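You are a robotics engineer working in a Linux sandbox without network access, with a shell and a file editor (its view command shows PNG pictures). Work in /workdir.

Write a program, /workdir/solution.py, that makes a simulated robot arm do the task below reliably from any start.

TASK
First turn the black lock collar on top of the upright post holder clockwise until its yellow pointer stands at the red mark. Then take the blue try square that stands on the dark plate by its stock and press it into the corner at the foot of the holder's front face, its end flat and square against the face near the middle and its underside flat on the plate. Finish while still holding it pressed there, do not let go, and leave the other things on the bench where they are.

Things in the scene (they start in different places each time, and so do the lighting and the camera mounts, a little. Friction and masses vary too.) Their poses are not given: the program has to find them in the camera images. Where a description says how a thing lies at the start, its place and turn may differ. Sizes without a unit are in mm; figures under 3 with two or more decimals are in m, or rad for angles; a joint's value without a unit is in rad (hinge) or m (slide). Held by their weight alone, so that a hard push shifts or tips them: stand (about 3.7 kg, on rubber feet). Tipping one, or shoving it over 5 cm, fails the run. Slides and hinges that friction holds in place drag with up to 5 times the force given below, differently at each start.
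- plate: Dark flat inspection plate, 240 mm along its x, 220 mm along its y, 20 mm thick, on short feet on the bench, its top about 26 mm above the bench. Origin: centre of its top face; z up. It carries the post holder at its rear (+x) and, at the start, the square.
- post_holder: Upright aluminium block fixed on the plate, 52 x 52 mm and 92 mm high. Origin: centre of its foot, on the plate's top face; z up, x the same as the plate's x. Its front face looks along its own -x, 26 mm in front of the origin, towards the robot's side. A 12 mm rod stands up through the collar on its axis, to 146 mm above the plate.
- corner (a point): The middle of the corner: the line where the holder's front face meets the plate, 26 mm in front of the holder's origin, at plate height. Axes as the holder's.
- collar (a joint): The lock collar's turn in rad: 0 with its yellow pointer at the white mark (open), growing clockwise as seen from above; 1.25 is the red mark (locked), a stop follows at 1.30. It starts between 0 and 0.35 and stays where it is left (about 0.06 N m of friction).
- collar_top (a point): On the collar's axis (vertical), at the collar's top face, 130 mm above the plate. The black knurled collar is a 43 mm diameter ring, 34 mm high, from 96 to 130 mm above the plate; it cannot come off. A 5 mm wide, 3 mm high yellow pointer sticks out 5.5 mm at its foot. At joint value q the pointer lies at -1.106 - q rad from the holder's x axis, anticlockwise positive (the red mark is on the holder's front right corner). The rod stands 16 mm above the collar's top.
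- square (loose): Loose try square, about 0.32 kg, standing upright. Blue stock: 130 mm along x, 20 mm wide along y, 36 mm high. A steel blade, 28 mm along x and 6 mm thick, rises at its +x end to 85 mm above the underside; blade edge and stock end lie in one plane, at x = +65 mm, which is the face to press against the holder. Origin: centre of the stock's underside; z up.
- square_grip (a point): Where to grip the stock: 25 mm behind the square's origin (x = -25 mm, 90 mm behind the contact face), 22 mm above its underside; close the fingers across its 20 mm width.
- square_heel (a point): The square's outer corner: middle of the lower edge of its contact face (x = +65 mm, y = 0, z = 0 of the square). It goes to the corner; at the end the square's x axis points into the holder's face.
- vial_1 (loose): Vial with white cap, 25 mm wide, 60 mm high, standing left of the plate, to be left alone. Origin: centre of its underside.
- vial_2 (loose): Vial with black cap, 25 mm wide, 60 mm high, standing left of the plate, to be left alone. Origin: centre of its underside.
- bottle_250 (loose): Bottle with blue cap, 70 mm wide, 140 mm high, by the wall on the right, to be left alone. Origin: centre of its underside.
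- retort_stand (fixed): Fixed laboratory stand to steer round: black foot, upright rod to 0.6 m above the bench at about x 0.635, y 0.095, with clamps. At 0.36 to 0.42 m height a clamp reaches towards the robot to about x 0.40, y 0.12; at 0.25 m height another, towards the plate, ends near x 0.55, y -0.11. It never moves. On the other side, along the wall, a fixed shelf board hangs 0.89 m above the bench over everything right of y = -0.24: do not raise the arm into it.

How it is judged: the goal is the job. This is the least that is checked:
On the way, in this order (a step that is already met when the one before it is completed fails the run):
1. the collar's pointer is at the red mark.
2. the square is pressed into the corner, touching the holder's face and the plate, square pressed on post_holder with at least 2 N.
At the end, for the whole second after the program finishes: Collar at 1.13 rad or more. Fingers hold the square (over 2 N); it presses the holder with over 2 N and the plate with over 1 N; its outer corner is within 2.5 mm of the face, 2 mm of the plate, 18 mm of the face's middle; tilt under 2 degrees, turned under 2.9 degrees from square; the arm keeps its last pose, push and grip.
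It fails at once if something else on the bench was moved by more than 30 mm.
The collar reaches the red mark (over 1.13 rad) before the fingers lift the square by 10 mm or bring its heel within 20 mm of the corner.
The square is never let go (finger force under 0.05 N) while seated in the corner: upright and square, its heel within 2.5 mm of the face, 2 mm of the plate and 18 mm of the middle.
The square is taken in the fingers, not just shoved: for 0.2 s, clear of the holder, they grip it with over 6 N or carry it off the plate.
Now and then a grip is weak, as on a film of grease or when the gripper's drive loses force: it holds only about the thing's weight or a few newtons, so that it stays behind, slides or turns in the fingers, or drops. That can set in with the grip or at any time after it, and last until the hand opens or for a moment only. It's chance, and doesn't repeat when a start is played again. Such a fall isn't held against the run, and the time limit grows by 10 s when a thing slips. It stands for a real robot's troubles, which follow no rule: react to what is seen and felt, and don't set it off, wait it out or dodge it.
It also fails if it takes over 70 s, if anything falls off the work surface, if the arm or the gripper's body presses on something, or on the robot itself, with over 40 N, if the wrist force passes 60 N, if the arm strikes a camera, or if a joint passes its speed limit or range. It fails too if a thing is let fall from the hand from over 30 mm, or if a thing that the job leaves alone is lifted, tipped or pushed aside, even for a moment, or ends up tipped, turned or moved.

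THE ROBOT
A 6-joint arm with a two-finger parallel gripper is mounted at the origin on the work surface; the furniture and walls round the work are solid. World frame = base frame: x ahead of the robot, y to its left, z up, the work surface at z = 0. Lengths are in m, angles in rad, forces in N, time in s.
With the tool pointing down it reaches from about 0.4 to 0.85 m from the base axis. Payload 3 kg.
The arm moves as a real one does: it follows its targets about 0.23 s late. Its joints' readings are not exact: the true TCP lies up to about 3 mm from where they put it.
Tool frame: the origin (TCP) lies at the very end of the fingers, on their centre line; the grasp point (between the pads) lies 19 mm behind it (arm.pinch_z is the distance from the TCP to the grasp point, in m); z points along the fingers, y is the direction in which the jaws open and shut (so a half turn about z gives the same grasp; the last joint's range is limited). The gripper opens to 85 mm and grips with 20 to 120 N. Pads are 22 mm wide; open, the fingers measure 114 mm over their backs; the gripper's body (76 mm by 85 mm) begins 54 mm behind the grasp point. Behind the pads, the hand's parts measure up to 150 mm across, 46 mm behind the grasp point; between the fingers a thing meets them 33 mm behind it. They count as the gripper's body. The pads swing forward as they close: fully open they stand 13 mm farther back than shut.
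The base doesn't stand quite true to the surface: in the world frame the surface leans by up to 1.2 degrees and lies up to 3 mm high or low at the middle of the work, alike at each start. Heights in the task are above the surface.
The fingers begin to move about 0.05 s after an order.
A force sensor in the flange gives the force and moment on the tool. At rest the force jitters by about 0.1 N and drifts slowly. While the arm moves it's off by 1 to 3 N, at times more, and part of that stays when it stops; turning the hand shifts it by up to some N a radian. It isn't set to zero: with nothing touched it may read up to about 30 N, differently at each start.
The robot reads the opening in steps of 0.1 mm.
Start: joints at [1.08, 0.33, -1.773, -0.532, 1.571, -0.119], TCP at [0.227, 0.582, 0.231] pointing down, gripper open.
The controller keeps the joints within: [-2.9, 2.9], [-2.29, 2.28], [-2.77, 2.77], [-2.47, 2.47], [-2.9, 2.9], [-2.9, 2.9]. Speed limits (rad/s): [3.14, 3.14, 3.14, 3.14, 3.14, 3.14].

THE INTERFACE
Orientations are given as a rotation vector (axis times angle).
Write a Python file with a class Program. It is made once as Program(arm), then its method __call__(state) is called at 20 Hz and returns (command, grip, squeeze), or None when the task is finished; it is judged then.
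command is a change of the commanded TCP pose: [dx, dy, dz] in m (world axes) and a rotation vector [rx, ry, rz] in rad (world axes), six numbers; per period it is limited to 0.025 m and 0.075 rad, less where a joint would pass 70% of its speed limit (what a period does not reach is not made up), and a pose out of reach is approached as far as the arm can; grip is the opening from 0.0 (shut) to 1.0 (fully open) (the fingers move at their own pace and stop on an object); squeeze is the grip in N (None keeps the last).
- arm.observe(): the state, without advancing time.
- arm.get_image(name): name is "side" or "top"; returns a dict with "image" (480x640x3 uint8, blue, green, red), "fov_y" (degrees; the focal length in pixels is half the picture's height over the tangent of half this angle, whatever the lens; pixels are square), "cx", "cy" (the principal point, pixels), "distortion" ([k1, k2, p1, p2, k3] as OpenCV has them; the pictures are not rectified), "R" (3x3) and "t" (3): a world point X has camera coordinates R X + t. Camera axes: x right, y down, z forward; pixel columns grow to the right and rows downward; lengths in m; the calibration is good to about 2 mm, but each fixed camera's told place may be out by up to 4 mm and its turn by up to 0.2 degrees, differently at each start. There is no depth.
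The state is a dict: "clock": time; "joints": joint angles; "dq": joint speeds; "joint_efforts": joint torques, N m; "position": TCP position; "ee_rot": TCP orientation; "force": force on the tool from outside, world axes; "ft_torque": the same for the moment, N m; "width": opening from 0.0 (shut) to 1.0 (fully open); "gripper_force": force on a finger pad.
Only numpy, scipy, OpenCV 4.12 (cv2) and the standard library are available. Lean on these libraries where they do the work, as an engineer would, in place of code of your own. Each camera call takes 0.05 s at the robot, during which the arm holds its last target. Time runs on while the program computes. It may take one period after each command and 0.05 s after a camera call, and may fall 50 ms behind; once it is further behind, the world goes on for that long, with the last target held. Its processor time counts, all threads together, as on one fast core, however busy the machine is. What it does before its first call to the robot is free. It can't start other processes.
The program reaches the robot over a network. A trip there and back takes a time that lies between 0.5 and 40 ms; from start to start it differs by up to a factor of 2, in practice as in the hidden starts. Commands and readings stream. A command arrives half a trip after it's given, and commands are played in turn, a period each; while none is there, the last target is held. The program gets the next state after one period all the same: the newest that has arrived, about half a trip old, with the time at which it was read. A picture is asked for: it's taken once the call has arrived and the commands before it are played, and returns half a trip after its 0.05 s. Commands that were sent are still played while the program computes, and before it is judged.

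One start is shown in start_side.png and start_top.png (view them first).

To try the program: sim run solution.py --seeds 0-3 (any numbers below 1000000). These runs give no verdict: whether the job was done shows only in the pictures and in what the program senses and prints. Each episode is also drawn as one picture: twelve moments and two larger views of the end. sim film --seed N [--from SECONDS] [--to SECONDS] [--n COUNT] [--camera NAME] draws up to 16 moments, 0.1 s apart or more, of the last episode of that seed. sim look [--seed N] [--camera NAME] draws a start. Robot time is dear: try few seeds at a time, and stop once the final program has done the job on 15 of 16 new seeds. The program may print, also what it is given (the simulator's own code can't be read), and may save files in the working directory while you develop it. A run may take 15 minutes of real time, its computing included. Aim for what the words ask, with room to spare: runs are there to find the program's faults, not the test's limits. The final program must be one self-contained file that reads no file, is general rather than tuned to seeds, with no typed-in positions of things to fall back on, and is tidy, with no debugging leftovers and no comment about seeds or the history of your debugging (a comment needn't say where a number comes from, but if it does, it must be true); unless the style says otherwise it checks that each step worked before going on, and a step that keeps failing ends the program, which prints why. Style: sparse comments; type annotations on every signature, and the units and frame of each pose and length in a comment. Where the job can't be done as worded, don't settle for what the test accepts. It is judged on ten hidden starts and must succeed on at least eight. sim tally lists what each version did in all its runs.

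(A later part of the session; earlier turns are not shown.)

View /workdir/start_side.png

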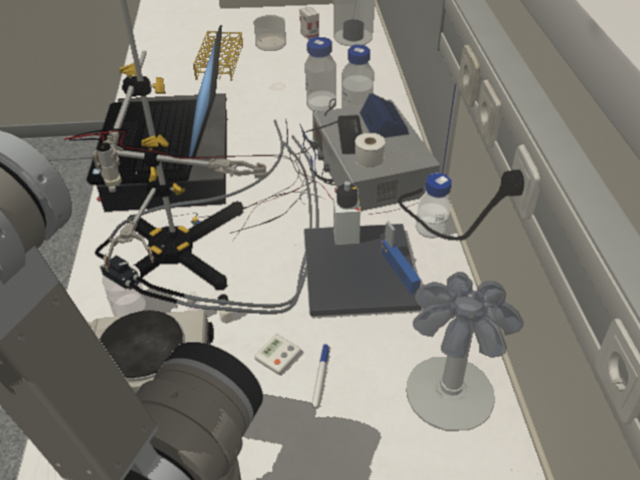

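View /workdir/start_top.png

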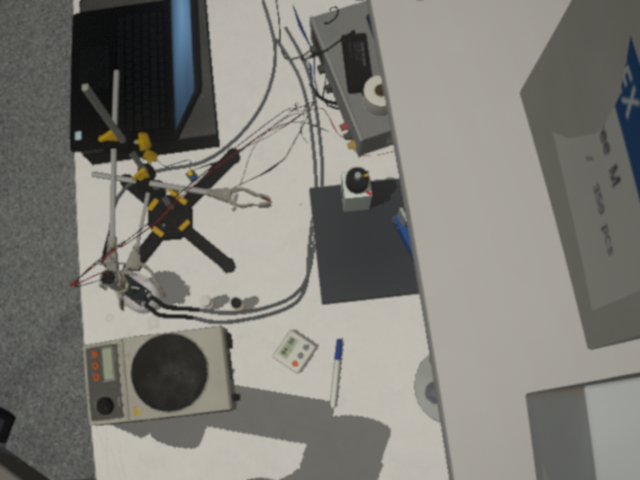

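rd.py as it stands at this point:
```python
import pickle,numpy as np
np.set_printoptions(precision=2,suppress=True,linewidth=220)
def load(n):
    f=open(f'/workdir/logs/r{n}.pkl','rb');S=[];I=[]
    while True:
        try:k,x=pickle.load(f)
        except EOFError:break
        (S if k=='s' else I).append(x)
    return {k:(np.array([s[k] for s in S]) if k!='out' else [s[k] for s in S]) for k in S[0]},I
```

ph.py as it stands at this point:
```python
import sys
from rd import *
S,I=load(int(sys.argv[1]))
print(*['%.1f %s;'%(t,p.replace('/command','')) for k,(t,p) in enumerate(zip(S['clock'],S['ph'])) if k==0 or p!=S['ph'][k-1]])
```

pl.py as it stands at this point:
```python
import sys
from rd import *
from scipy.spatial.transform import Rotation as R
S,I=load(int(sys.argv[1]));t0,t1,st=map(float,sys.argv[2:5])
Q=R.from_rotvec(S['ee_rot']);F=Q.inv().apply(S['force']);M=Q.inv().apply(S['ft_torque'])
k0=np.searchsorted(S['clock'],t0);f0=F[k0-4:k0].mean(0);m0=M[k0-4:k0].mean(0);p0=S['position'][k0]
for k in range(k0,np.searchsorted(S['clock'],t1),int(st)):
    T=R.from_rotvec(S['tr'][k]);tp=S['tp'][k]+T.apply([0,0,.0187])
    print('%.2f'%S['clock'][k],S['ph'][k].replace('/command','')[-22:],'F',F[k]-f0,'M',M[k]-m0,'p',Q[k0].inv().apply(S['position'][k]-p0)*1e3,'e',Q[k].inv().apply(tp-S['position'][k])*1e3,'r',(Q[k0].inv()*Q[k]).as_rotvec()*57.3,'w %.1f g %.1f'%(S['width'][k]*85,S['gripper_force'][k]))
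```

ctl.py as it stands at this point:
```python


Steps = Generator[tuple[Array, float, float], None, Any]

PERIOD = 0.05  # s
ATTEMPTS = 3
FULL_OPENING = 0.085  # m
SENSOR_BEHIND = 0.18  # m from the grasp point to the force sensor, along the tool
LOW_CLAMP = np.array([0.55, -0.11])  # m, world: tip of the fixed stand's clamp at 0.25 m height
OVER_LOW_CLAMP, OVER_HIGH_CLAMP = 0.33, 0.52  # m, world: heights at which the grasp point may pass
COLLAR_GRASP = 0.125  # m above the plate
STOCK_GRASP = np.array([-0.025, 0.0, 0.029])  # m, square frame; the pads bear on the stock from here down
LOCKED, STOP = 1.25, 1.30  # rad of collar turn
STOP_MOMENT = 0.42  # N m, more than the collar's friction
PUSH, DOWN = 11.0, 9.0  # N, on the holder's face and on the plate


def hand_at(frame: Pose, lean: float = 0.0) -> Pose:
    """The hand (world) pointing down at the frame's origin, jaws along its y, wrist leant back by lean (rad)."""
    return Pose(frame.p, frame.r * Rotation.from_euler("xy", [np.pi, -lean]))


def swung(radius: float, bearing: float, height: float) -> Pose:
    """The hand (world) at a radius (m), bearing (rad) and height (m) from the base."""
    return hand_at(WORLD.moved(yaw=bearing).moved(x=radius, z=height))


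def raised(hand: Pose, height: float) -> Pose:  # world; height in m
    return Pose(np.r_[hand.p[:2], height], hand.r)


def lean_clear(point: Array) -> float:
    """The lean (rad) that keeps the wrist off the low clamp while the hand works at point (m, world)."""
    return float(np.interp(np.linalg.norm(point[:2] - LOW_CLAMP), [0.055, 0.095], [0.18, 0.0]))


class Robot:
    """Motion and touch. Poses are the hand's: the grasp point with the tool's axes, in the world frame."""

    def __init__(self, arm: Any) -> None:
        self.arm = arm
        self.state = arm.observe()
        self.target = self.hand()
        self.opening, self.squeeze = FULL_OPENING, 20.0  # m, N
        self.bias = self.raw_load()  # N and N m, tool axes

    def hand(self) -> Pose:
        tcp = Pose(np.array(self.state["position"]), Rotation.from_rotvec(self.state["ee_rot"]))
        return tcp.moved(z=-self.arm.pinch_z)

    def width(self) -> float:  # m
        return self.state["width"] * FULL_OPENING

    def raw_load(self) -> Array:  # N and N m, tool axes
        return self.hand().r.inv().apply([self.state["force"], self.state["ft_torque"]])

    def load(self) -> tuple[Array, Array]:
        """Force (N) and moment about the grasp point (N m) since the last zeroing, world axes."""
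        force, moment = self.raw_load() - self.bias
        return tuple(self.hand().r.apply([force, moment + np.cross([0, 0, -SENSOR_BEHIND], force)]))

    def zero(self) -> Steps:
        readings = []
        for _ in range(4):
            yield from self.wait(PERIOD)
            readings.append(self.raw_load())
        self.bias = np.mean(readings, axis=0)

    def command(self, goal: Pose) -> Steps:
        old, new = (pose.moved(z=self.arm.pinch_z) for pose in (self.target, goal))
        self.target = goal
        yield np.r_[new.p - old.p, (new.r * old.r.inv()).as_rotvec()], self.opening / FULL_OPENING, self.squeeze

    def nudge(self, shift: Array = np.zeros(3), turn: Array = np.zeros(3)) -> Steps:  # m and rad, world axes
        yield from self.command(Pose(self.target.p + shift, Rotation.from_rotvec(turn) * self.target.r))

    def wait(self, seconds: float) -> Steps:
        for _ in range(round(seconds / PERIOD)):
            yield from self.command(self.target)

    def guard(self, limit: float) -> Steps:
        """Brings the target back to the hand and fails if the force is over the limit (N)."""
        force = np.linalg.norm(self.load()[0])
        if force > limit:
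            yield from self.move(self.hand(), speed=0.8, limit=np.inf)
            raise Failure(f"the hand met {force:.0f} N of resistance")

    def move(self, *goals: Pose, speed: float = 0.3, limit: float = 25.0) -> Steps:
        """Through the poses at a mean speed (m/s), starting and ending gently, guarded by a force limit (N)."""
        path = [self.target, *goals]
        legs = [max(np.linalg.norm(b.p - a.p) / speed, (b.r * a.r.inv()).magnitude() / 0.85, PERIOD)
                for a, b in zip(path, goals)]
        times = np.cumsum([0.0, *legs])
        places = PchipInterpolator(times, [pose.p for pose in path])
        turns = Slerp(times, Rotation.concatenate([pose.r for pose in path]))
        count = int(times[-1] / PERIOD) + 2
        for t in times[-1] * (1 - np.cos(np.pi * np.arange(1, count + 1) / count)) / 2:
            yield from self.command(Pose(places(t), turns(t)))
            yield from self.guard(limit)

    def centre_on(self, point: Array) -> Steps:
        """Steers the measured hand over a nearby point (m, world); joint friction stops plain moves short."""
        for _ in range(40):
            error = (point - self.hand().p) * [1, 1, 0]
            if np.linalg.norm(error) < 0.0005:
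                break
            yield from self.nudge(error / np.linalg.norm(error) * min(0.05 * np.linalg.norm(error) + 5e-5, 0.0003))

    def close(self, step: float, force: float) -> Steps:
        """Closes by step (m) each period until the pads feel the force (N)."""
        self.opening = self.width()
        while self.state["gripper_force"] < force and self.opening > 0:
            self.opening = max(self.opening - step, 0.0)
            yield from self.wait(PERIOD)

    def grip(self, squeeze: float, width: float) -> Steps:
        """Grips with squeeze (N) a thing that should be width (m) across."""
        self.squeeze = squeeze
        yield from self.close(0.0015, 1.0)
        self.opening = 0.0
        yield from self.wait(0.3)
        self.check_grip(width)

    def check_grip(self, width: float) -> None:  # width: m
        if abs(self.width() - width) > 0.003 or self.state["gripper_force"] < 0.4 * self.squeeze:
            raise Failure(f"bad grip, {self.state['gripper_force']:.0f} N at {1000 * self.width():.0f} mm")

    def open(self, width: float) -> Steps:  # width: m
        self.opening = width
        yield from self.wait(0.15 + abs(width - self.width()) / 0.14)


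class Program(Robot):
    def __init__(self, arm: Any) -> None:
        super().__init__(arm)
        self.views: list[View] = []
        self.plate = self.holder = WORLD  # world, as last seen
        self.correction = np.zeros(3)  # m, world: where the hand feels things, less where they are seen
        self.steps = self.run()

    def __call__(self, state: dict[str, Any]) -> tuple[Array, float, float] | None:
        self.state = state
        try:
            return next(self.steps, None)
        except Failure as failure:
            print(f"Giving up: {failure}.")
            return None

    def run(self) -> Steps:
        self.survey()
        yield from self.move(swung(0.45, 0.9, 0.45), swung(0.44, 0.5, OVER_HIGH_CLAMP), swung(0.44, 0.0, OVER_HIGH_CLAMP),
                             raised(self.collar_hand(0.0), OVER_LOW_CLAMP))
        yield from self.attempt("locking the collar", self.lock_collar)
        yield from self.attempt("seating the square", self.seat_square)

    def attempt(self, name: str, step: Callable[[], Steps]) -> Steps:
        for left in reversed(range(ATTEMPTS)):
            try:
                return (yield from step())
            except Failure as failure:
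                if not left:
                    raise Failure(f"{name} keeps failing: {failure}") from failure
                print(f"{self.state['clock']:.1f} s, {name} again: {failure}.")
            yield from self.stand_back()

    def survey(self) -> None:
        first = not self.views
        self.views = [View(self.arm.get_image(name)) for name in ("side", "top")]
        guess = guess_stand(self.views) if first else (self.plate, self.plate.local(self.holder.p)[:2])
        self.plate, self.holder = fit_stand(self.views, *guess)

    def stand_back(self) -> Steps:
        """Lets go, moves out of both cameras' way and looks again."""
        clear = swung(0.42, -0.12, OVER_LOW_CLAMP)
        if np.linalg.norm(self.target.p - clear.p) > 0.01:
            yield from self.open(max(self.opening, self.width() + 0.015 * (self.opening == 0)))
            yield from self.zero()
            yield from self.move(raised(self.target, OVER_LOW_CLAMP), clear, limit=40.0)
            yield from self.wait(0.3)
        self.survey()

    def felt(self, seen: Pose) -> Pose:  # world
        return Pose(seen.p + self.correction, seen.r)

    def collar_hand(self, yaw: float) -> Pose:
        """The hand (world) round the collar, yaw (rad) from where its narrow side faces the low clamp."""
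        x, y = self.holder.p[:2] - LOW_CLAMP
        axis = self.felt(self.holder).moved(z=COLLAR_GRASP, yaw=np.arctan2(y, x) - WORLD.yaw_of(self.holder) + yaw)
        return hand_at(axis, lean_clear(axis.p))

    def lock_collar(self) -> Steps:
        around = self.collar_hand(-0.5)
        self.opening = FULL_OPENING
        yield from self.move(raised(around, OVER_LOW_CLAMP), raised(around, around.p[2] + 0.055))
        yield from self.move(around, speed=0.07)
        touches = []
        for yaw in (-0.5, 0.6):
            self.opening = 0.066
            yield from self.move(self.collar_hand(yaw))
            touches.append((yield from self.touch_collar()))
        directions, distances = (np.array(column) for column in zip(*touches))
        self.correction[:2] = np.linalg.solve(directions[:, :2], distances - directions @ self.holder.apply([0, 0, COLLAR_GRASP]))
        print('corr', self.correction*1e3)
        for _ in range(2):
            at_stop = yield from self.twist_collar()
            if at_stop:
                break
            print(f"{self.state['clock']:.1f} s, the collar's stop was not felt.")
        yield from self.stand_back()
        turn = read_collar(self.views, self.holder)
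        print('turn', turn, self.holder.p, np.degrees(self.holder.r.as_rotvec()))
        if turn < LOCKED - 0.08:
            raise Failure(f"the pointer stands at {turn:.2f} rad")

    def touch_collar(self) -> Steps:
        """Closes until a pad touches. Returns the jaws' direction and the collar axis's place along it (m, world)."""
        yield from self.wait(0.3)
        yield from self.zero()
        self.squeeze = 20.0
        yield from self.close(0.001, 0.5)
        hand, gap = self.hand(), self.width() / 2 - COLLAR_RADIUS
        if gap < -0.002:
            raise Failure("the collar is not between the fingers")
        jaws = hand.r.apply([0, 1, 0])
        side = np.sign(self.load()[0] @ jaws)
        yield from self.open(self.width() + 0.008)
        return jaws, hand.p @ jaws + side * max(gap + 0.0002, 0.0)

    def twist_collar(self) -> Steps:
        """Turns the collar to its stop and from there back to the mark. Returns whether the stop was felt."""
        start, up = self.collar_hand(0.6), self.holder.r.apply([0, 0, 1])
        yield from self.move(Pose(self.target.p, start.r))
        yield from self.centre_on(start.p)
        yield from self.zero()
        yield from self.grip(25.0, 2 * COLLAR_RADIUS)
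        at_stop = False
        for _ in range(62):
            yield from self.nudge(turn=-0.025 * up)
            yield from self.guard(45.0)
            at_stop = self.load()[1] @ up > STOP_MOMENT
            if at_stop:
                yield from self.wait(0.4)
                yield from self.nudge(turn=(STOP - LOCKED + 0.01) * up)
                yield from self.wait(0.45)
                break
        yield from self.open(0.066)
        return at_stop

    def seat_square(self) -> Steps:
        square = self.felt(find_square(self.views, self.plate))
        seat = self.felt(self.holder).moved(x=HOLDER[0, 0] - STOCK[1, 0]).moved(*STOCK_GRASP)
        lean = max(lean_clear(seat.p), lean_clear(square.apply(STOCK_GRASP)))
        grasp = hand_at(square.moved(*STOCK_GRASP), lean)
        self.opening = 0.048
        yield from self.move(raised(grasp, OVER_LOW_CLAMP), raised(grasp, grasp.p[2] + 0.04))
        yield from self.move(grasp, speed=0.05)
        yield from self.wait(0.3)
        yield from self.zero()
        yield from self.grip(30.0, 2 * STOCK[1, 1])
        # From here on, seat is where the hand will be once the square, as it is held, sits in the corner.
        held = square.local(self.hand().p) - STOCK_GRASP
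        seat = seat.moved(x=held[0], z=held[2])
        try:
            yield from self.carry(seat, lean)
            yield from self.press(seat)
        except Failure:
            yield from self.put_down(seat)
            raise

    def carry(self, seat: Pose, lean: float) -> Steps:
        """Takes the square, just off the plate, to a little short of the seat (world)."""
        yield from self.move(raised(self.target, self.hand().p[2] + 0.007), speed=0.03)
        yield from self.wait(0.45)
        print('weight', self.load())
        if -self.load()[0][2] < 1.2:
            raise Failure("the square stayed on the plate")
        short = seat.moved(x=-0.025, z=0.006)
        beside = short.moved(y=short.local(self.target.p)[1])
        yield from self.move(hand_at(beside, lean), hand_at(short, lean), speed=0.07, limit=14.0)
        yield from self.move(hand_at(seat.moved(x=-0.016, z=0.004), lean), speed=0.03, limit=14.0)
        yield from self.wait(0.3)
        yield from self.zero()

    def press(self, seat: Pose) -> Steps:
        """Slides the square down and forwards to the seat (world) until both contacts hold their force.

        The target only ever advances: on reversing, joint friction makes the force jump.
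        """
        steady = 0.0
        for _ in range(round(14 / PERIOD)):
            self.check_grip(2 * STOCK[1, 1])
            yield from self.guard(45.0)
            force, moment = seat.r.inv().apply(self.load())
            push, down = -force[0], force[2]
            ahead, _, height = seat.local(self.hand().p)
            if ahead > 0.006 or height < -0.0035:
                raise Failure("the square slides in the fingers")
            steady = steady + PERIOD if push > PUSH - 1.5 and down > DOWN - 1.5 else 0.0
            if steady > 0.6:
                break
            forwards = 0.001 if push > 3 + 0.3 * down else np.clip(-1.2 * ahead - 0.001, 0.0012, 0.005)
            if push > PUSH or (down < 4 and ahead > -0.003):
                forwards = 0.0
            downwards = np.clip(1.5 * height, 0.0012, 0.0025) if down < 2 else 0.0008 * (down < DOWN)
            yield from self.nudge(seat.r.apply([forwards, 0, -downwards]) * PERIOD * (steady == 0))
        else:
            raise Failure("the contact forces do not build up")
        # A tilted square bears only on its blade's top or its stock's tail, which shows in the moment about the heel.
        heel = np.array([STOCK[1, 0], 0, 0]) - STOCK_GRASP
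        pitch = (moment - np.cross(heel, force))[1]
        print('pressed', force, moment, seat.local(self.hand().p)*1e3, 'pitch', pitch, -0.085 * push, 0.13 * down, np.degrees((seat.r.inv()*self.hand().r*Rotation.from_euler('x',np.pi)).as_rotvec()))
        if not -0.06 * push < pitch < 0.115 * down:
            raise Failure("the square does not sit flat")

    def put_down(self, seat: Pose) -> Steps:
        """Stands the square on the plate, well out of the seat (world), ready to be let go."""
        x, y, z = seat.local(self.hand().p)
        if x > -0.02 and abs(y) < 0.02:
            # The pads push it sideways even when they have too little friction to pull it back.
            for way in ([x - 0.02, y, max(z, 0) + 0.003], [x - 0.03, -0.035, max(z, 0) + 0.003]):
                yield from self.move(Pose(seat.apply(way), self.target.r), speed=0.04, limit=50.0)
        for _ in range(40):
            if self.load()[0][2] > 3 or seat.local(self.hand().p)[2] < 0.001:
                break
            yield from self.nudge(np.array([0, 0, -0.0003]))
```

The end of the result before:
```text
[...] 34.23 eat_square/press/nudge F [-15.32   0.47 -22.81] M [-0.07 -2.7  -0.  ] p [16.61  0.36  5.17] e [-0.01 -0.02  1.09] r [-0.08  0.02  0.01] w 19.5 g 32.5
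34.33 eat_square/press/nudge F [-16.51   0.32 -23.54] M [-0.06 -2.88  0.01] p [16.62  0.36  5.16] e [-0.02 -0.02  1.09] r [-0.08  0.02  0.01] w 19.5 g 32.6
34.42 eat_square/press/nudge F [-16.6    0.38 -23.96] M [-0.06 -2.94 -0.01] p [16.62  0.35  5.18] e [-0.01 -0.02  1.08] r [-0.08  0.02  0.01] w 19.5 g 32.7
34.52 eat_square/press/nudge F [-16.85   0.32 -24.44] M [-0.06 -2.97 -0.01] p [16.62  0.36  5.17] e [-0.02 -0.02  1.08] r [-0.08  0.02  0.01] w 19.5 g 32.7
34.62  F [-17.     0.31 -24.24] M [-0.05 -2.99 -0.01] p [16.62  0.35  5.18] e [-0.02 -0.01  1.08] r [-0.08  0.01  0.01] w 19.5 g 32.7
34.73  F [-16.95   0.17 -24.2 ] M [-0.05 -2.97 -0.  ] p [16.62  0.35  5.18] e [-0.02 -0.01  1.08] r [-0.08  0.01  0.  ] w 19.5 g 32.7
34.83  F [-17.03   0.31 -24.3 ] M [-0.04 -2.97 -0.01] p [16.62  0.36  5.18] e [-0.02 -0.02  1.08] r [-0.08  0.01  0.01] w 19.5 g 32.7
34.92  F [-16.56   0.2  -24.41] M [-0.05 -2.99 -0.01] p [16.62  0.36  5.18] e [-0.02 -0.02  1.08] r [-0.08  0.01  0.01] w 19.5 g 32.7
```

```bash
cd /workdir; python3 - <<'E'
s=open('ctl.py').read()
s=s.replace("PUSH, DOWN = 11.0, 9.0","PUSH, DOWN = 10.0, 7.0")
s=s.replace("forwards = 0.001 if push > 3 + 0.3 * down else","forwards = 0.0006 if push > 2 + 0.3 * down and ahead > -0.003 else")
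s=s.replace("STOP - LOCKED + 0.01","STOP - LOCKED + 0.03")
open('ctl.py','w').write(s)
E
cat vis.py ctl.py log_tail.py > dev.py; sim run dev.py --seeds 1-1;  sim run dev.py --seeds 8-10
```

```text
seed 1: ran (36.73 s, 1.36 s of it while the program computed)
  peaks (forces smoothed over 0.04 s; joint_speed as a share of its limit): {'wrist_N': 43.19, 'joint_speed': 0.47}
  printed:
    log 3
    corr [ 0.725 -2.627  0.   ]
    turn 1.225372493180148 [ 0.613 -0.145  0.029] [ 0.437 -0.251  6.695]
    weight (array([-0.347,  0.433, -5.259]), array([-0.079,  0.068, -0.016]))
    pressed [-13.928   3.056  21.451] [ 0.318 -0.305  0.061] [ 1.259 -0.192  0.147] pitch 1.221848445041062 -1.1838941676116712 2.7886651346746767 [-0.131 -5.945 -0.291]
    hold 34.3667 [-13.9   3.1  21.5] 33.85161280632019
    hold 35.4167 [-14.1   3.2  21.6] 33.855435848236084
seed 1 drawn, picture: /workdir/pics/film_20_1.png
1 run
seed 8: ran (63.78 s, 1.72 s of it while the program computed)
  peaks (forces smoothed over 0.04 s; joint_speed as a share of its limit): {'wrist_N': 54.63, 'joint_speed': 0.46}
  printed:
    log 4
    corr [-0.379  1.733  0.   ]
    14.8 s, locking the collar again: the hand met 46 N of resistance.
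    corr [-0.092  1.804  0.   ]
    29.4 s, locking the collar again: the hand met 48 N of resistance.
    corr [-0.062  1.683  0.   ]
    turn 1.2221492855243874 [ 0.588 -0.175  0.029] [ 0.4   -0.431  2.447]
    weight (array([-0.179, -0.688, -3.876]), array([0.115, 0.03 , 0.021]))
    pressed [-13.239   1.652  20.776] [ 0.32  -0.154  0.08 ] [1.906 0.476 0.2  ] pitch 1.331958164348751 -1.1253436240032422 2.7008914844350502 [-0.104 -0.114 -0.298]
    hold 61.4167 [-13.2   1.7  20.8] 32.236077189445496
    hold 62.4667 [-13.3   1.5  20.8] 32.23810136318207
seed 9: ran (38.29 s, 1.57 s of it while the program computed)
  peaks (forces smoothed over 0.04 s; joint_speed as a share of its limit): {'wrist_N': 23.55, 'joint_speed': 0.4}
  printed:
    log 6
    corr [-4.749 -5.745  0.   ]
    turn 1.2188640568178746 [ 0.591 -0.296  0.025] [ 0.618 -0.414  2.09 ]
    weight (array([ 0.084,  0.15 , -2.861]), array([-0.047,  0.073, -0.005]))
    pressed [-11.967   5.382  18.799] [0.083 0.062 0.057] [-0.849 -0.234 -0.153] pitch 1.4064335493485973 -1.0171769043576242 2.4439219949974302 [-0.059 -0.114 -0.313]
    hold 35.925 [-12.    5.4  18.8] 32.14885890483856
    hold 36.975 [-12.    5.2  18.7] 32.14961975812912
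seed 10: ran (6.77 s, 0.62 s of it while the program computed)
  peaks (forces smoothed over 0.04 s; joint_speed as a share of its limit): {'wrist_N': 2.44, 'joint_speed': 0.35}
  printed:
    log 5
    Giving up: the hand met 26 N of resistance.
    hold 4.4 [-8.6 22.2 -1.2] 0.0
    hold 5.45 [-11.3  20.9  -0.8] 0.0
seed 8 drawn, picture: /workdir/pics/film_23_8.png
seed 9 drawn, picture: /workdir/pics/film_23_9.png
seed 10 drawn, picture: /workdir/pics/film_23_10.png
3 run
```

```bash
cd /workdir; python3 - <<'E'
from rd import *
from scipy.spatial.transform import Rotation as R
for n in (5,6,4):
    S,I=load(n)
    Q=R.from_rotvec(S['ee_rot'])
    for k in range(0,min(len(Q),130),10): print(n,'%.2f'%S['clock'][k],S['force'][k],Q[k].inv().apply(S['force'][k]),Q[k].inv().apply(S['ft_torque'][k]),S['joints'][k])
E
python3 ph.py 4 | sed 's/attempt\///g; s/lock_collar\///g' | cut -c1-900; python3 pl.py 4 13.0 15.2 2; echo; python3 pl.py 3 12.4 17 3
```

```text
5 0.00 [ 2.88 13.53  7.88] [13.64 -2.24 -7.9 ] [-0.26 -0.47 -0.32] [ 1.08  0.33 -1.77 -0.53  1.57 -0.12]
5 1.25 [ 3.23 14.27  6.82] [14.46 -2.31 -6.78] [-0.24 -0.44 -0.3 ] [ 1.07  0.29 -1.79 -0.51  1.57 -0.11]
5 1.75 [ 2.24 14.35  8.03] [13.85 -4.47 -7.99] [-0.28 -0.44 -0.29] [ 1.    0.06 -1.83 -0.32  1.57 -0.1 ]
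5 2.25 [ 2.53 14.13  7.13] [12.87 -6.27 -7.2 ] [-0.29 -0.41 -0.19] [ 0.81 -0.22 -1.78  0.02  1.57 -0.13]
5 2.75 [ 3.03 14.74  6.68] [ 10.36 -10.92  -6.65] [-0.42 -0.35 -0.  ] [ 0.39 -0.29 -1.55  0.31  1.57 -0.16]
5 3.25 [ 2.38 15.35  8.05] [  2.95 -15.25  -8.05] [-0.54 -0.28  0.26] [-0.12 -0.28 -1.51  0.34  1.57 -0.16]
5 3.75 [ 5.18 13.58  9.96] [ -2.77 -14.29  -9.93] [-0.52 -0.1   0.47] [-0.43 -0.09 -1.48  0.18  1.57  0.12]
5 4.25 [ 5.2  12.38  6.93] [ -7.91 -10.91  -6.84] [-0.51  0.13  0.53] [-0.56  0.14 -1.48 -0.05  1.58  0.46]
5 4.75 [ 4.94 13.95  7.68] [ -8.14 -12.41  -7.59] [-0.45 -0.04  0.52] [-0.54  0.08 -1.48  0.01  1.58  0.38]
5 5.25 [ 4.7  13.7   7.49] [ -7.91 -12.19  -7.4 ] [-0.46 -0.02  0.52] [-0.54  0.08 -1.48  0.02  1.58  0.37]
6 0.00 [-3.94 -2.6  -5.3 ] [-3.85 -2.72  5.3 ] [-0.09  0.11 -0.  ] [ 1.08  0.33 -1.77 -0.53  1.57 -0.12]
6 1.51 [-3.41 -2.03 -6.87] [-3.18 -2.41  6.86] [-0.1   0.12 -0.01] [ 1.07  0.29 -1.79 -0.51  1.57 -0.11]
6 2.01 [-3.7  -3.58 -6.28] [-4.88 -1.69  6.27] [-0.1   0.12 -0.02] [ 1.    0.06 -1.83 -0.32  1.57 -0.1 ]
6 2.51 [-4.73 -3.88 -6.27] [-5.89 -1.5   6.3 ] [-0.07  0.13 -0.03] [ 0.8  -0.23 -1.78  0.03  1.57 -0.13]
6 3.01 [-5.41 -3.04 -5.29] [-6.22 -0.18  5.27] [-0.05  0.14 -0.07] [ 0.38 -0.29 -1.54  0.31  1.57 -0.16]
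6 3.51 [-7.78 -4.48 -4.99] [-7.83  4.34  5.03] [-0.07  0.1  -0.13] [-0.14 -0.27 -1.51  0.34  1.57 -0.15]
6 4.01 [-7.18 -3.89 -6.3 ] [-3.91  7.16  6.31] [-0.04  0.12 -0.16] [-0.43 -0.08 -1.49  0.17  1.57  0.14]
6 4.51 [-7.66 -3.   -5.57] [-1.28  8.16  5.52] [-0.03  0.09 -0.12] [-0.54  0.14 -1.5  -0.07  1.58  0.5 ]
6 5.01 [-8.48 -2.92 -5.77] [0.63 8.97 5.74] [-0.    0.08 -0.11] [-0.58  0.29 -1.5  -0.22  1.58  0.73]
6 5.51 [-8.93 -2.79 -5.67] [1.8  9.23 5.6 ] [-0.03  0.08 -0.11] [-0.58  0.33 -1.49 -0.25  1.58  0.87]
6 6.01 [-7.02 -1.51 -5.07] [3.32 6.45 4.96] [-0.04  0.06 -0.05] [-0.58  0.36 -1.55 -0.35  1.58  1.25]
6 6.51 [-7.31 -0.79 -5.38] [2.88 6.83 5.3 ] [-0.02  0.05 -0.07] [-0.58  0.48 -1.71 -0.62  1.58  1.27]
6 7.01 [-9.09 -1.48 -6.07] [4.06 8.32 5.99] [-0.03  0.07 -0.05] [-0.58  0.56 -1.75 -0.74  1.58  1.27]
4 0.00 [-0.31 -0.02  6.72] [-0.14 -0.28 -6.72] [ 0.07 -0.11 -0.  ] [ 1.08  0.33 -1.77 -0.53  1.57 -0.12]
4 1.35 [0.87 1.27 6.24] [ 1.52  0.34 -6.23] [ 0.07 -0.09  0.02] [ 1.07  0.28 -1.79 -0.5   1.57 -0.11]
4 1.85 [-0.86  1.55  5.99] [ 1.   -1.47 -5.99] [ 0.09 -0.08  0.03] [ 0.99  0.04 -1.83 -0.3   1.57 -0.1 ]
4 2.35 [-0.74  1.19  6.44] [ 0.46 -1.32 -6.44] [ 0.1  -0.12  0.01] [ 0.77 -0.25 -1.76  0.06  1.57 -0.14]
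4 2.85 [-2.41  2.21  6.64] [-1.1  -3.08 -6.65] [ 0.09 -0.07  0.04] [ 0.32 -0.29 -1.53  0.32  1.57 -0.16]
4 3.35 [-1.18  4.97  5.25] [-1.36 -4.92 -5.25] [ 0.03 -0.11  0.06] [-0.17 -0.27 -1.52  0.32  1.57 -0.13]
4 3.85 [0.61 5.97 6.01] [-2.42 -5.34 -6.15] [ 0.06 -0.12  0.04] [-0.36 -0.1  -1.62  0.    1.56  0.21]
4 4.35 [0.04 7.7  6.14] [-5.66 -4.71 -6.54] [ 0.06 -0.14  0.02] [-0.4   0.1  -1.72 -0.31  1.54  0.53]
4 4.85 [1.39 8.11 7.  ] [-5.84 -5.22 -7.45] [ 0.08 -0.16  0.01] [-0.4   0.18 -1.74 -0.42  1.53  0.67]
4 5.35 [1.74 7.66 8.02] [-6.83 -2.5  -8.55] [ 0.05 -0.14 -0.03] [-0.4   0.2  -1.72 -0.39  1.51  1.08]
4 5.85 [3.04 7.29 6.93] [-6.68 -3.23 -7.44] [ 0.07 -0.17 -0.03] [-0.4   0.36 -1.9  -0.73  1.5   1.15]
4 6.35 [3.68 8.45 6.47] [-7.82 -3.95 -7.07] [ 0.06 -0.15 -0.03] [-0.39  0.45 -1.95 -0.86  1.5   1.15]
4 6.85 [3.14 7.66 6.39] [-7.05 -3.4  -6.94] [ 0.05 -0.16  0.  ] [-0.39  0.49 -1.96 -0.92  1.5   1.15]
0.0 move; 4.5 move; 6.6 touch_collar/wait; 6.9 touch_collar/zero/wait; 7.1 touch_collar/close/wait; 8.3 touch_collar/open/wait; 8.5 move; 9.8 touch_collar/wait; 10.2 touch_collar/zero/wait; 10.3 touch_collar/close/wait; 11.6 touch_collar/open/wait; 11.8 twist_collar/move; 11.9 twist_collar/centre_on/nudge; 12.3 twist_collar/zero/wait; 12.6 twist_collar/grip/close/wait; 12.8 twist_collar/grip/wait; 13.2 twist_collar/nudge; 14.6 twist_collar/guard/move; 14.8 stand_back/open/wait; 15.1 stand_back/zero/wait; 15.2 stand_back/move; 17.0 stand_back/wait; 17.3 move; 20.8 touch_collar/wait; 21.1 touch_collar/zero/wait; 21.3 touch_collar/close/wait; 22.5 touch_collar/open/wait; 22.7 move; 24.1 touch_collar/wait; 24.4 touch_collar/zero/wait; 24.6 touch_collar/close/wait; 25.8 touch_collar/open/wait; 26.0 twist_collar/move; 26.1 twist_collar/centre_on/nudge; 27.1 twist_collar/zero/wait; 27.3 twist_c
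13.00 twist_collar/grip/wait F [-2.94 -7.53 -4.21] M [ 1.41 -0.54 -0.03] p [0. 0. 0.] e [0.2  0.88 0.62] r [0. 0. 0.] w 42.0 g 24.7
13.10 twist_collar/grip/wait F [-2.92 -7.63 -4.27] M [ 1.44 -0.55 -0.02] p [ 0.   -0.01 -0.01] e [0.19 0.89 0.63] r [0. 0. 0.] w 42.0 g 24.7
13.20 lar/twist_collar/nudge F [-3.29 -7.82 -4.07] M [ 1.42 -0.55 -0.02] p [ 0.01 -0.   -0.01] e [0.19 0.97 0.63] r [0. 0. 0.] w 42.0 g 24.7
13.30 lar/twist_collar/nudge F [-2.77 -7.58 -4.47] M [ 1.42 -0.56 -0.02] p [ 0.   -0.   -0.01] e [0.18 1.06 0.63] r [0.   0.   0.01] w 42.0 g 24.7
13.40 lar/twist_collar/nudge F [-4.   -5.54 -4.18] M [ 1.04 -0.62 -0.25] p [ 0.    0.02 -0.01] e [0.2  1.11 0.63] r [-0.    0.    1.33] w 42.0 g 24.7
13.50 lar/twist_collar/nudge F [-4.31 -3.3  -4.47] M [ 0.51 -0.75 -0.26] p [-0.    0.06  0.01] e [0.23 1.15 0.61] r [-0.01 -0.    3.51] w 42.0 g 24.7
13.60 lar/twist_collar/nudge F [-6.13 -8.55 -5.01] M [ 1.33 -1.01 -0.27] p [ 0.01  0.28 -0.  ] e [0.25 1.01 0.62] r [-0.07  0.01  6.12] w 42.0 g 24.9
13.70 lar/twist_collar/nudge F [ -6.53 -11.41  -4.62] M [ 1.74 -1.04 -0.26] p [-0.03  0.45 -0.02] e [0.29 0.91 0.63] r [-0.21  0.02  8.88] w 42.0 g 25.0
13.80 lar/twist_collar/nudge F [ -4.77 -12.7   -4.09] M [ 1.78 -0.61 -0.27] p [-0.12  0.55 -0.04] e [0.4  0.86 0.66] r [-0.47  0.07 11.67] w 42.0 g 24.9
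13.90 lar/twist_collar/nudge F [ -2.98 -12.84  -3.28] M [ 1.86 -0.27 -0.27] p [-0.22  0.63 -0.08] e [0.49 0.81 0.7 ] r [-0.72  0.12 14.5 ] w 42.0 g 24.9
14.00 lar/twist_collar/nudge F [  1.05 -14.12  -8.  ] M [ 2.16  0.47 -0.29] p [-0.37  0.71 -0.02] e [0.65 0.76 0.64] r [-0.96  0.15 17.35] w 42.0 g 25.4
14.10 lar/twist_collar/nudge F [ -2.73 -12.98 -12.45] M [ 2.04 -0.1  -0.27] p [-0.34  0.8   0.05] e [0.62 0.73 0.57] r [-1.22  0.13 20.2 ] w 42.0 g 25.8
14.20 lar/twist_collar/nudge F [ -5.62 -11.24 -16.6 ] M [ 1.76 -0.72 -0.3 ] p [-0.31  0.88  0.11] e [0.58 0.72 0.51] r [-1.49  0.12 23.05] w 42.0 g 26.1
14.30 lar/twist_collar/nudge F [ -9.32  -9.96 -22.05] M [ 1.37 -1.37 -0.29] p [-0.27  0.96  0.18] e [0.53 0.72 0.44] r [-1.76  0.11 25.9 ] w 42.0 g 26.5
14.40 lar/twist_collar/nudge F [-11.88  -7.88 -24.58] M [ 1.1  -1.84 -0.31] p [-0.25  1.    0.3 ] e [0.53 0.75 0.32] r [-2.02  0.09 28.75] w 42.0 g 26.9
14.50 lar/twist_collar/nudge F [-14.64  -7.37 -27.26] M [ 1.08 -2.25 -0.32] p [-0.22  1.06  0.42] e [0.5  0.78 0.2 ] r [-2.29  0.08 31.6 ] w 42.0 g 27.2
14.60 wist_collar/guard/move F [-19.05  -3.   -34.88] M [ 0.2  -2.91 -0.32] p [-0.17  1.12  0.53] e [0.39 0.67 0.08] r [-2.55  0.07 34.45] w 42.0 g 27.8
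14.70 wist_collar/guard/move F [-19.65  -1.27 -35.55] M [ 0.18 -3.13 -0.31] p [-0.12  1.17  0.66] e [ 0.01  0.1  -0.11] r [-2.82  0.06 37.27] w 42.0 g 28.1
14.80 t/stand_back/open/wait F [-20.88   1.16 -39.01] M [-0.35 -3.26 -0.32] p [-0.12  1.19  0.71] e [-0.08 -0.02 -0.18] r [-2.89  0.06 38.53] w 42.0 g 28.4
14.90 t/stand_back/open/wait F [-1.49 10.28  6.9 ] M [-1.76  0.37 -0.01] p [-0.43  1.91  1.13] e [-0.27 -0.76 -0.64] r [-3.01  0.01 37.6 ] w 45.5 g 0.0
15.00 t/stand_back/open/wait F [-1.14 10.48  4.36] M [-1.75  0.36 -0.04] p [-1.    2.53  1.51] e [-0.15 -1.58 -1.06] r [-3.14 -0.02 36.08] w 56.8 g 0.0
15.10 t/stand_back/zero/wait F [-0.36  9.71  4.32] M [-1.72  0.37 -0.01] p [-0.76  2.53  1.11] e [-0.32 -1.46 -0.65] r [-3.08  0.12 35.21] w 57.0 g 0.0

12.43 twist_collar/zero/wait F [-0.23  0.28 -0.53] M [ 0.01 -0.    0.  ] p [0. 0. 0.] e [-0.6   0.52  1.59] r [0. 0. 0.] w 56.1 g 0.0
12.58 collar/grip/close/wait F [ 0.09 -0.65 -0.32] M [-0.    0.02  0.  ] p [-0.1   0.31 -0.01] e [-0.49  0.21  1.6 ] r [-0.   -0.    0.03] w 54.8 g 0.0
12.73 collar/grip/close/wait F [-0.15 -0.63 -0.9 ] M [ 0.02 -0.   -0.01] p [-0.13  0.38 -0.01] e [-0.47  0.14  1.61] r [-0.   -0.    0.04] w 50.3 g 0.0
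12.88 collar/grip/close/wait F [ 0.07 -0.58 -0.71] M [ 0.03  0.02 -0.01] p [-0.13  0.4  -0.02] e [-0.46  0.12  1.61] r [-0.01  0.    0.04] w 45.8 g 0.0
13.03 twist_collar/grip/wait F [ -3.88 -18.91 -19.38] M [ 3.85 -0.7  -0.05] p [ 0.06  0.1  -0.1 ] e [-0.66  0.42  1.69] r [0.05 0.04 0.03] w 42.0 g 23.7
13.18 twist_collar/grip/wait F [ -4.   -18.32 -18.29] M [ 3.64 -0.76 -0.07] p [ 0.07  0.09 -0.1 ] e [-0.67  0.43  1.69] r [0.05 0.04 0.03] w 42.0 g 23.6
13.33 lar/twist_collar/nudge F [ -4.09 -18.38 -18.41] M [ 3.64 -0.76 -0.06] p [ 0.06  0.09 -0.1 ] e [-0.66  0.53  1.69] r [0.05 0.04 0.03] w 42.0 g 23.6
13.48 lar/twist_collar/nudge F [ -4.19 -17.84 -17.96] M [ 3.57 -0.8  -0.25] p [ 0.07  0.09 -0.1 ] e [-0.68  0.66  1.69] r [0.05 0.04 0.37] w 42.0 g 23.5
13.63 lar/twist_collar/nudge F [ -4.22 -14.29 -16.15] M [ 2.72 -0.89 -0.28] p [ 0.05  0.14 -0.1 ] e [-0.64  0.79  1.69] r [0.04 0.03 3.43] w 42.0 g 23.4
13.78 lar/twist_collar/nudge F [ -7.24 -24.23 -21.67] M [ 4.53 -1.49 -0.26] p [ 0.12  0.59 -0.02] e [-0.73  0.53  1.6 ] r [-0.08  0.05  7.41] w 42.0 g 24.3
13.93 lar/twist_collar/nudge F [ -3.3  -22.83 -15.21] M [ 4.11 -0.79 -0.3 ] p [ 0.18  1.65 -0.12] e [-0.97 -0.33  1.69] r [-0.48  0.05 11.66] w 42.0 g 23.6
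14.08 lar/twist_collar/nudge F [ -7.63 -22.88 -16.15] M [ 4.13 -1.75 -0.3 ] p [ 0.26  1.86 -0.11] e [-1.15 -0.3   1.68] r [-0.9   0.01 15.9 ] w 42.0 g 23.6
14.23 lar/twist_collar/nudge F [ -4.94 -20.15 -13.65] M [ 3.63 -1.2  -0.31] p [ 0.21  2.35 -0.16] e [-1.3  -0.58  1.71] r [-1.38 -0.02 20.18] w 42.0 g 23.6
14.38 lar/twist_collar/nudge F [ -5.28 -19.14 -13.84] M [ 3.54 -1.24 -0.27] p [ 0.12  2.47 -0.16] e [-1.33 -0.49  1.7 ] r [-1.8  -0.04 24.46] w 42.0 g 23.7
14.53 lar/twist_collar/nudge F [ -1.45 -19.87 -14.65] M [ 3.47 -0.69 -0.31] p [-0.03  2.54 -0.17] e [-1.27 -0.41  1.7 ] r [-2.22 -0.06 28.73] w 42.0 g 23.8
14.68 lar/twist_collar/nudge F [  3.19 -20.23 -14.8 ] M [ 3.59  0.08 -0.28] p [-0.24  2.59 -0.19] e [-1.17 -0.34  1.71] r [-2.65 -0.05 33.01] w 42.0 g 23.8
14.83 lar/twist_collar/nudge F [  1.56 -20.74  -8.51] M [ 3.57 -0.25 -0.33] p [-0.33  2.71 -0.33] e [-1.22 -0.29  1.83] r [-3.08  0.01 37.29] w 42.0 g 24.1
14.98 lar/twist_collar/nudge F [ -2.4  -18.42  -6.22] M [ 3.25 -1.24 -0.32] p [-0.32  2.87 -0.39] e [-1.36 -0.19  1.88] r [-3.52  0.09 41.56] w 41.9 g 25.3
15.13 lar/twist_collar/nudge F [ -6.8  -16.9  -11.36] M [ 2.91 -1.99 -0.31] p [-0.33  3.   -0.33] e [-1.48 -0.06  1.8 ] r [-3.96  0.08 45.83] w 41.9 g 25.6
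15.28 lar/twist_collar/nudge F [-10.8  -15.42 -14.76] M [ 2.53 -2.63 -0.33] p [-0.37  3.13 -0.27] e [-1.56  0.06  1.73] r [-4.38  0.06 50.11] w 41.9 g 25.9
15.43 lar/twist_collar/nudge F [-13.07 -12.74 -21.14] M [ 1.99 -3.27 -0.34] p [-0.4   3.26 -0.19] e [-1.65  0.21  1.64] r [-4.81  0.05 54.38] w 41.9 g 26.3
15.58 lar/twist_collar/nudge F [-16.64  -8.54 -25.93] M [ 1.31 -3.97 -0.36] p [-0.42  3.39 -0.09] e [-1.75  0.38  1.53] r [-5.24  0.03 58.66] w 41.9 g 26.8
15.73 lar/twist_collar/nudge F [-20.94  -5.53 -33.33] M [ 0.39 -4.65 -0.37] p [-0.42  3.55 -0.01] e [-1.87  0.57  1.43] r [-5.68  0.02 62.93] w 41.9 g 27.4
15.88 llar/twist_collar/wait F [ -7.35  -9.41 -25.17] M [ 1.17 -2.14 -0.51] p [-0.47  4.3  -0.06] e [-2.49  0.36  1.42] r [-6.2   0.04 67.14] w 41.9 g 26.9
16.03 llar/twist_collar/wait F [ -3.85 -12.76 -18.93] M [ 2.1  -1.48 -0.85] p [-0.53  4.89 -0.07] e [-3.01  0.21  1.38] r [-6.49  0.05 69.88] w 41.9 g 26.5
16.18 lar/twist_collar/nudge F [ -2.29 -14.78 -17.27] M [ 2.36 -1.22 -0.82] p [-0.57  5.   -0.02] e [-3.09  0.04  1.32] r [-6.58  0.05 70.82] w 41.9 g 26.5
16.33 llar/twist_collar/wait F [ -2.05 -14.84 -17.87] M [ 2.4  -1.28 -0.72] p [-0.56  5.   -0.02] e [-3.1   0.04  1.32] r [-6.58  0.03 70.78] w 41.9 g 26.6
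16.48 llar/twist_collar/wait F [ -0.93 -19.51 -16.53] M [ 3.48 -1.03  0.27] p [-0.52  4.97 -0.04] e [-3.08 -0.02  1.34] r [-6.55 -0.09 68.65] w 41.9 g 26.6
16.63 llar/twist_collar/wait F [ -0.92 -22.06 -16.75] M [ 3.93 -0.88  0.29] p [-0.5   4.95 -0.05] e [-3.08 -0.05  1.35] r [-6.53 -0.14 67.73] w 41.9 g 26.6
16.78 twist_collar/open/wait F [ 4.97 -0.83  2.5 ] M [-0.01 -0.02 -0.05] p [-0.83  5.41  0.08] e [-3.37 -0.53  1.16] r [-6.61 -0.16 67.42] w 45.4 g 0.0
16.93 twist_collar/open/wait F [ 4.89 -1.77  0.34] M [ 0.03  0.02 -0.05] p [-1.06  5.99 -0.05] e [-3.82 -0.98  1.22] r [-6.76 -0.13 67.34] w 65.5 g 0.0
```

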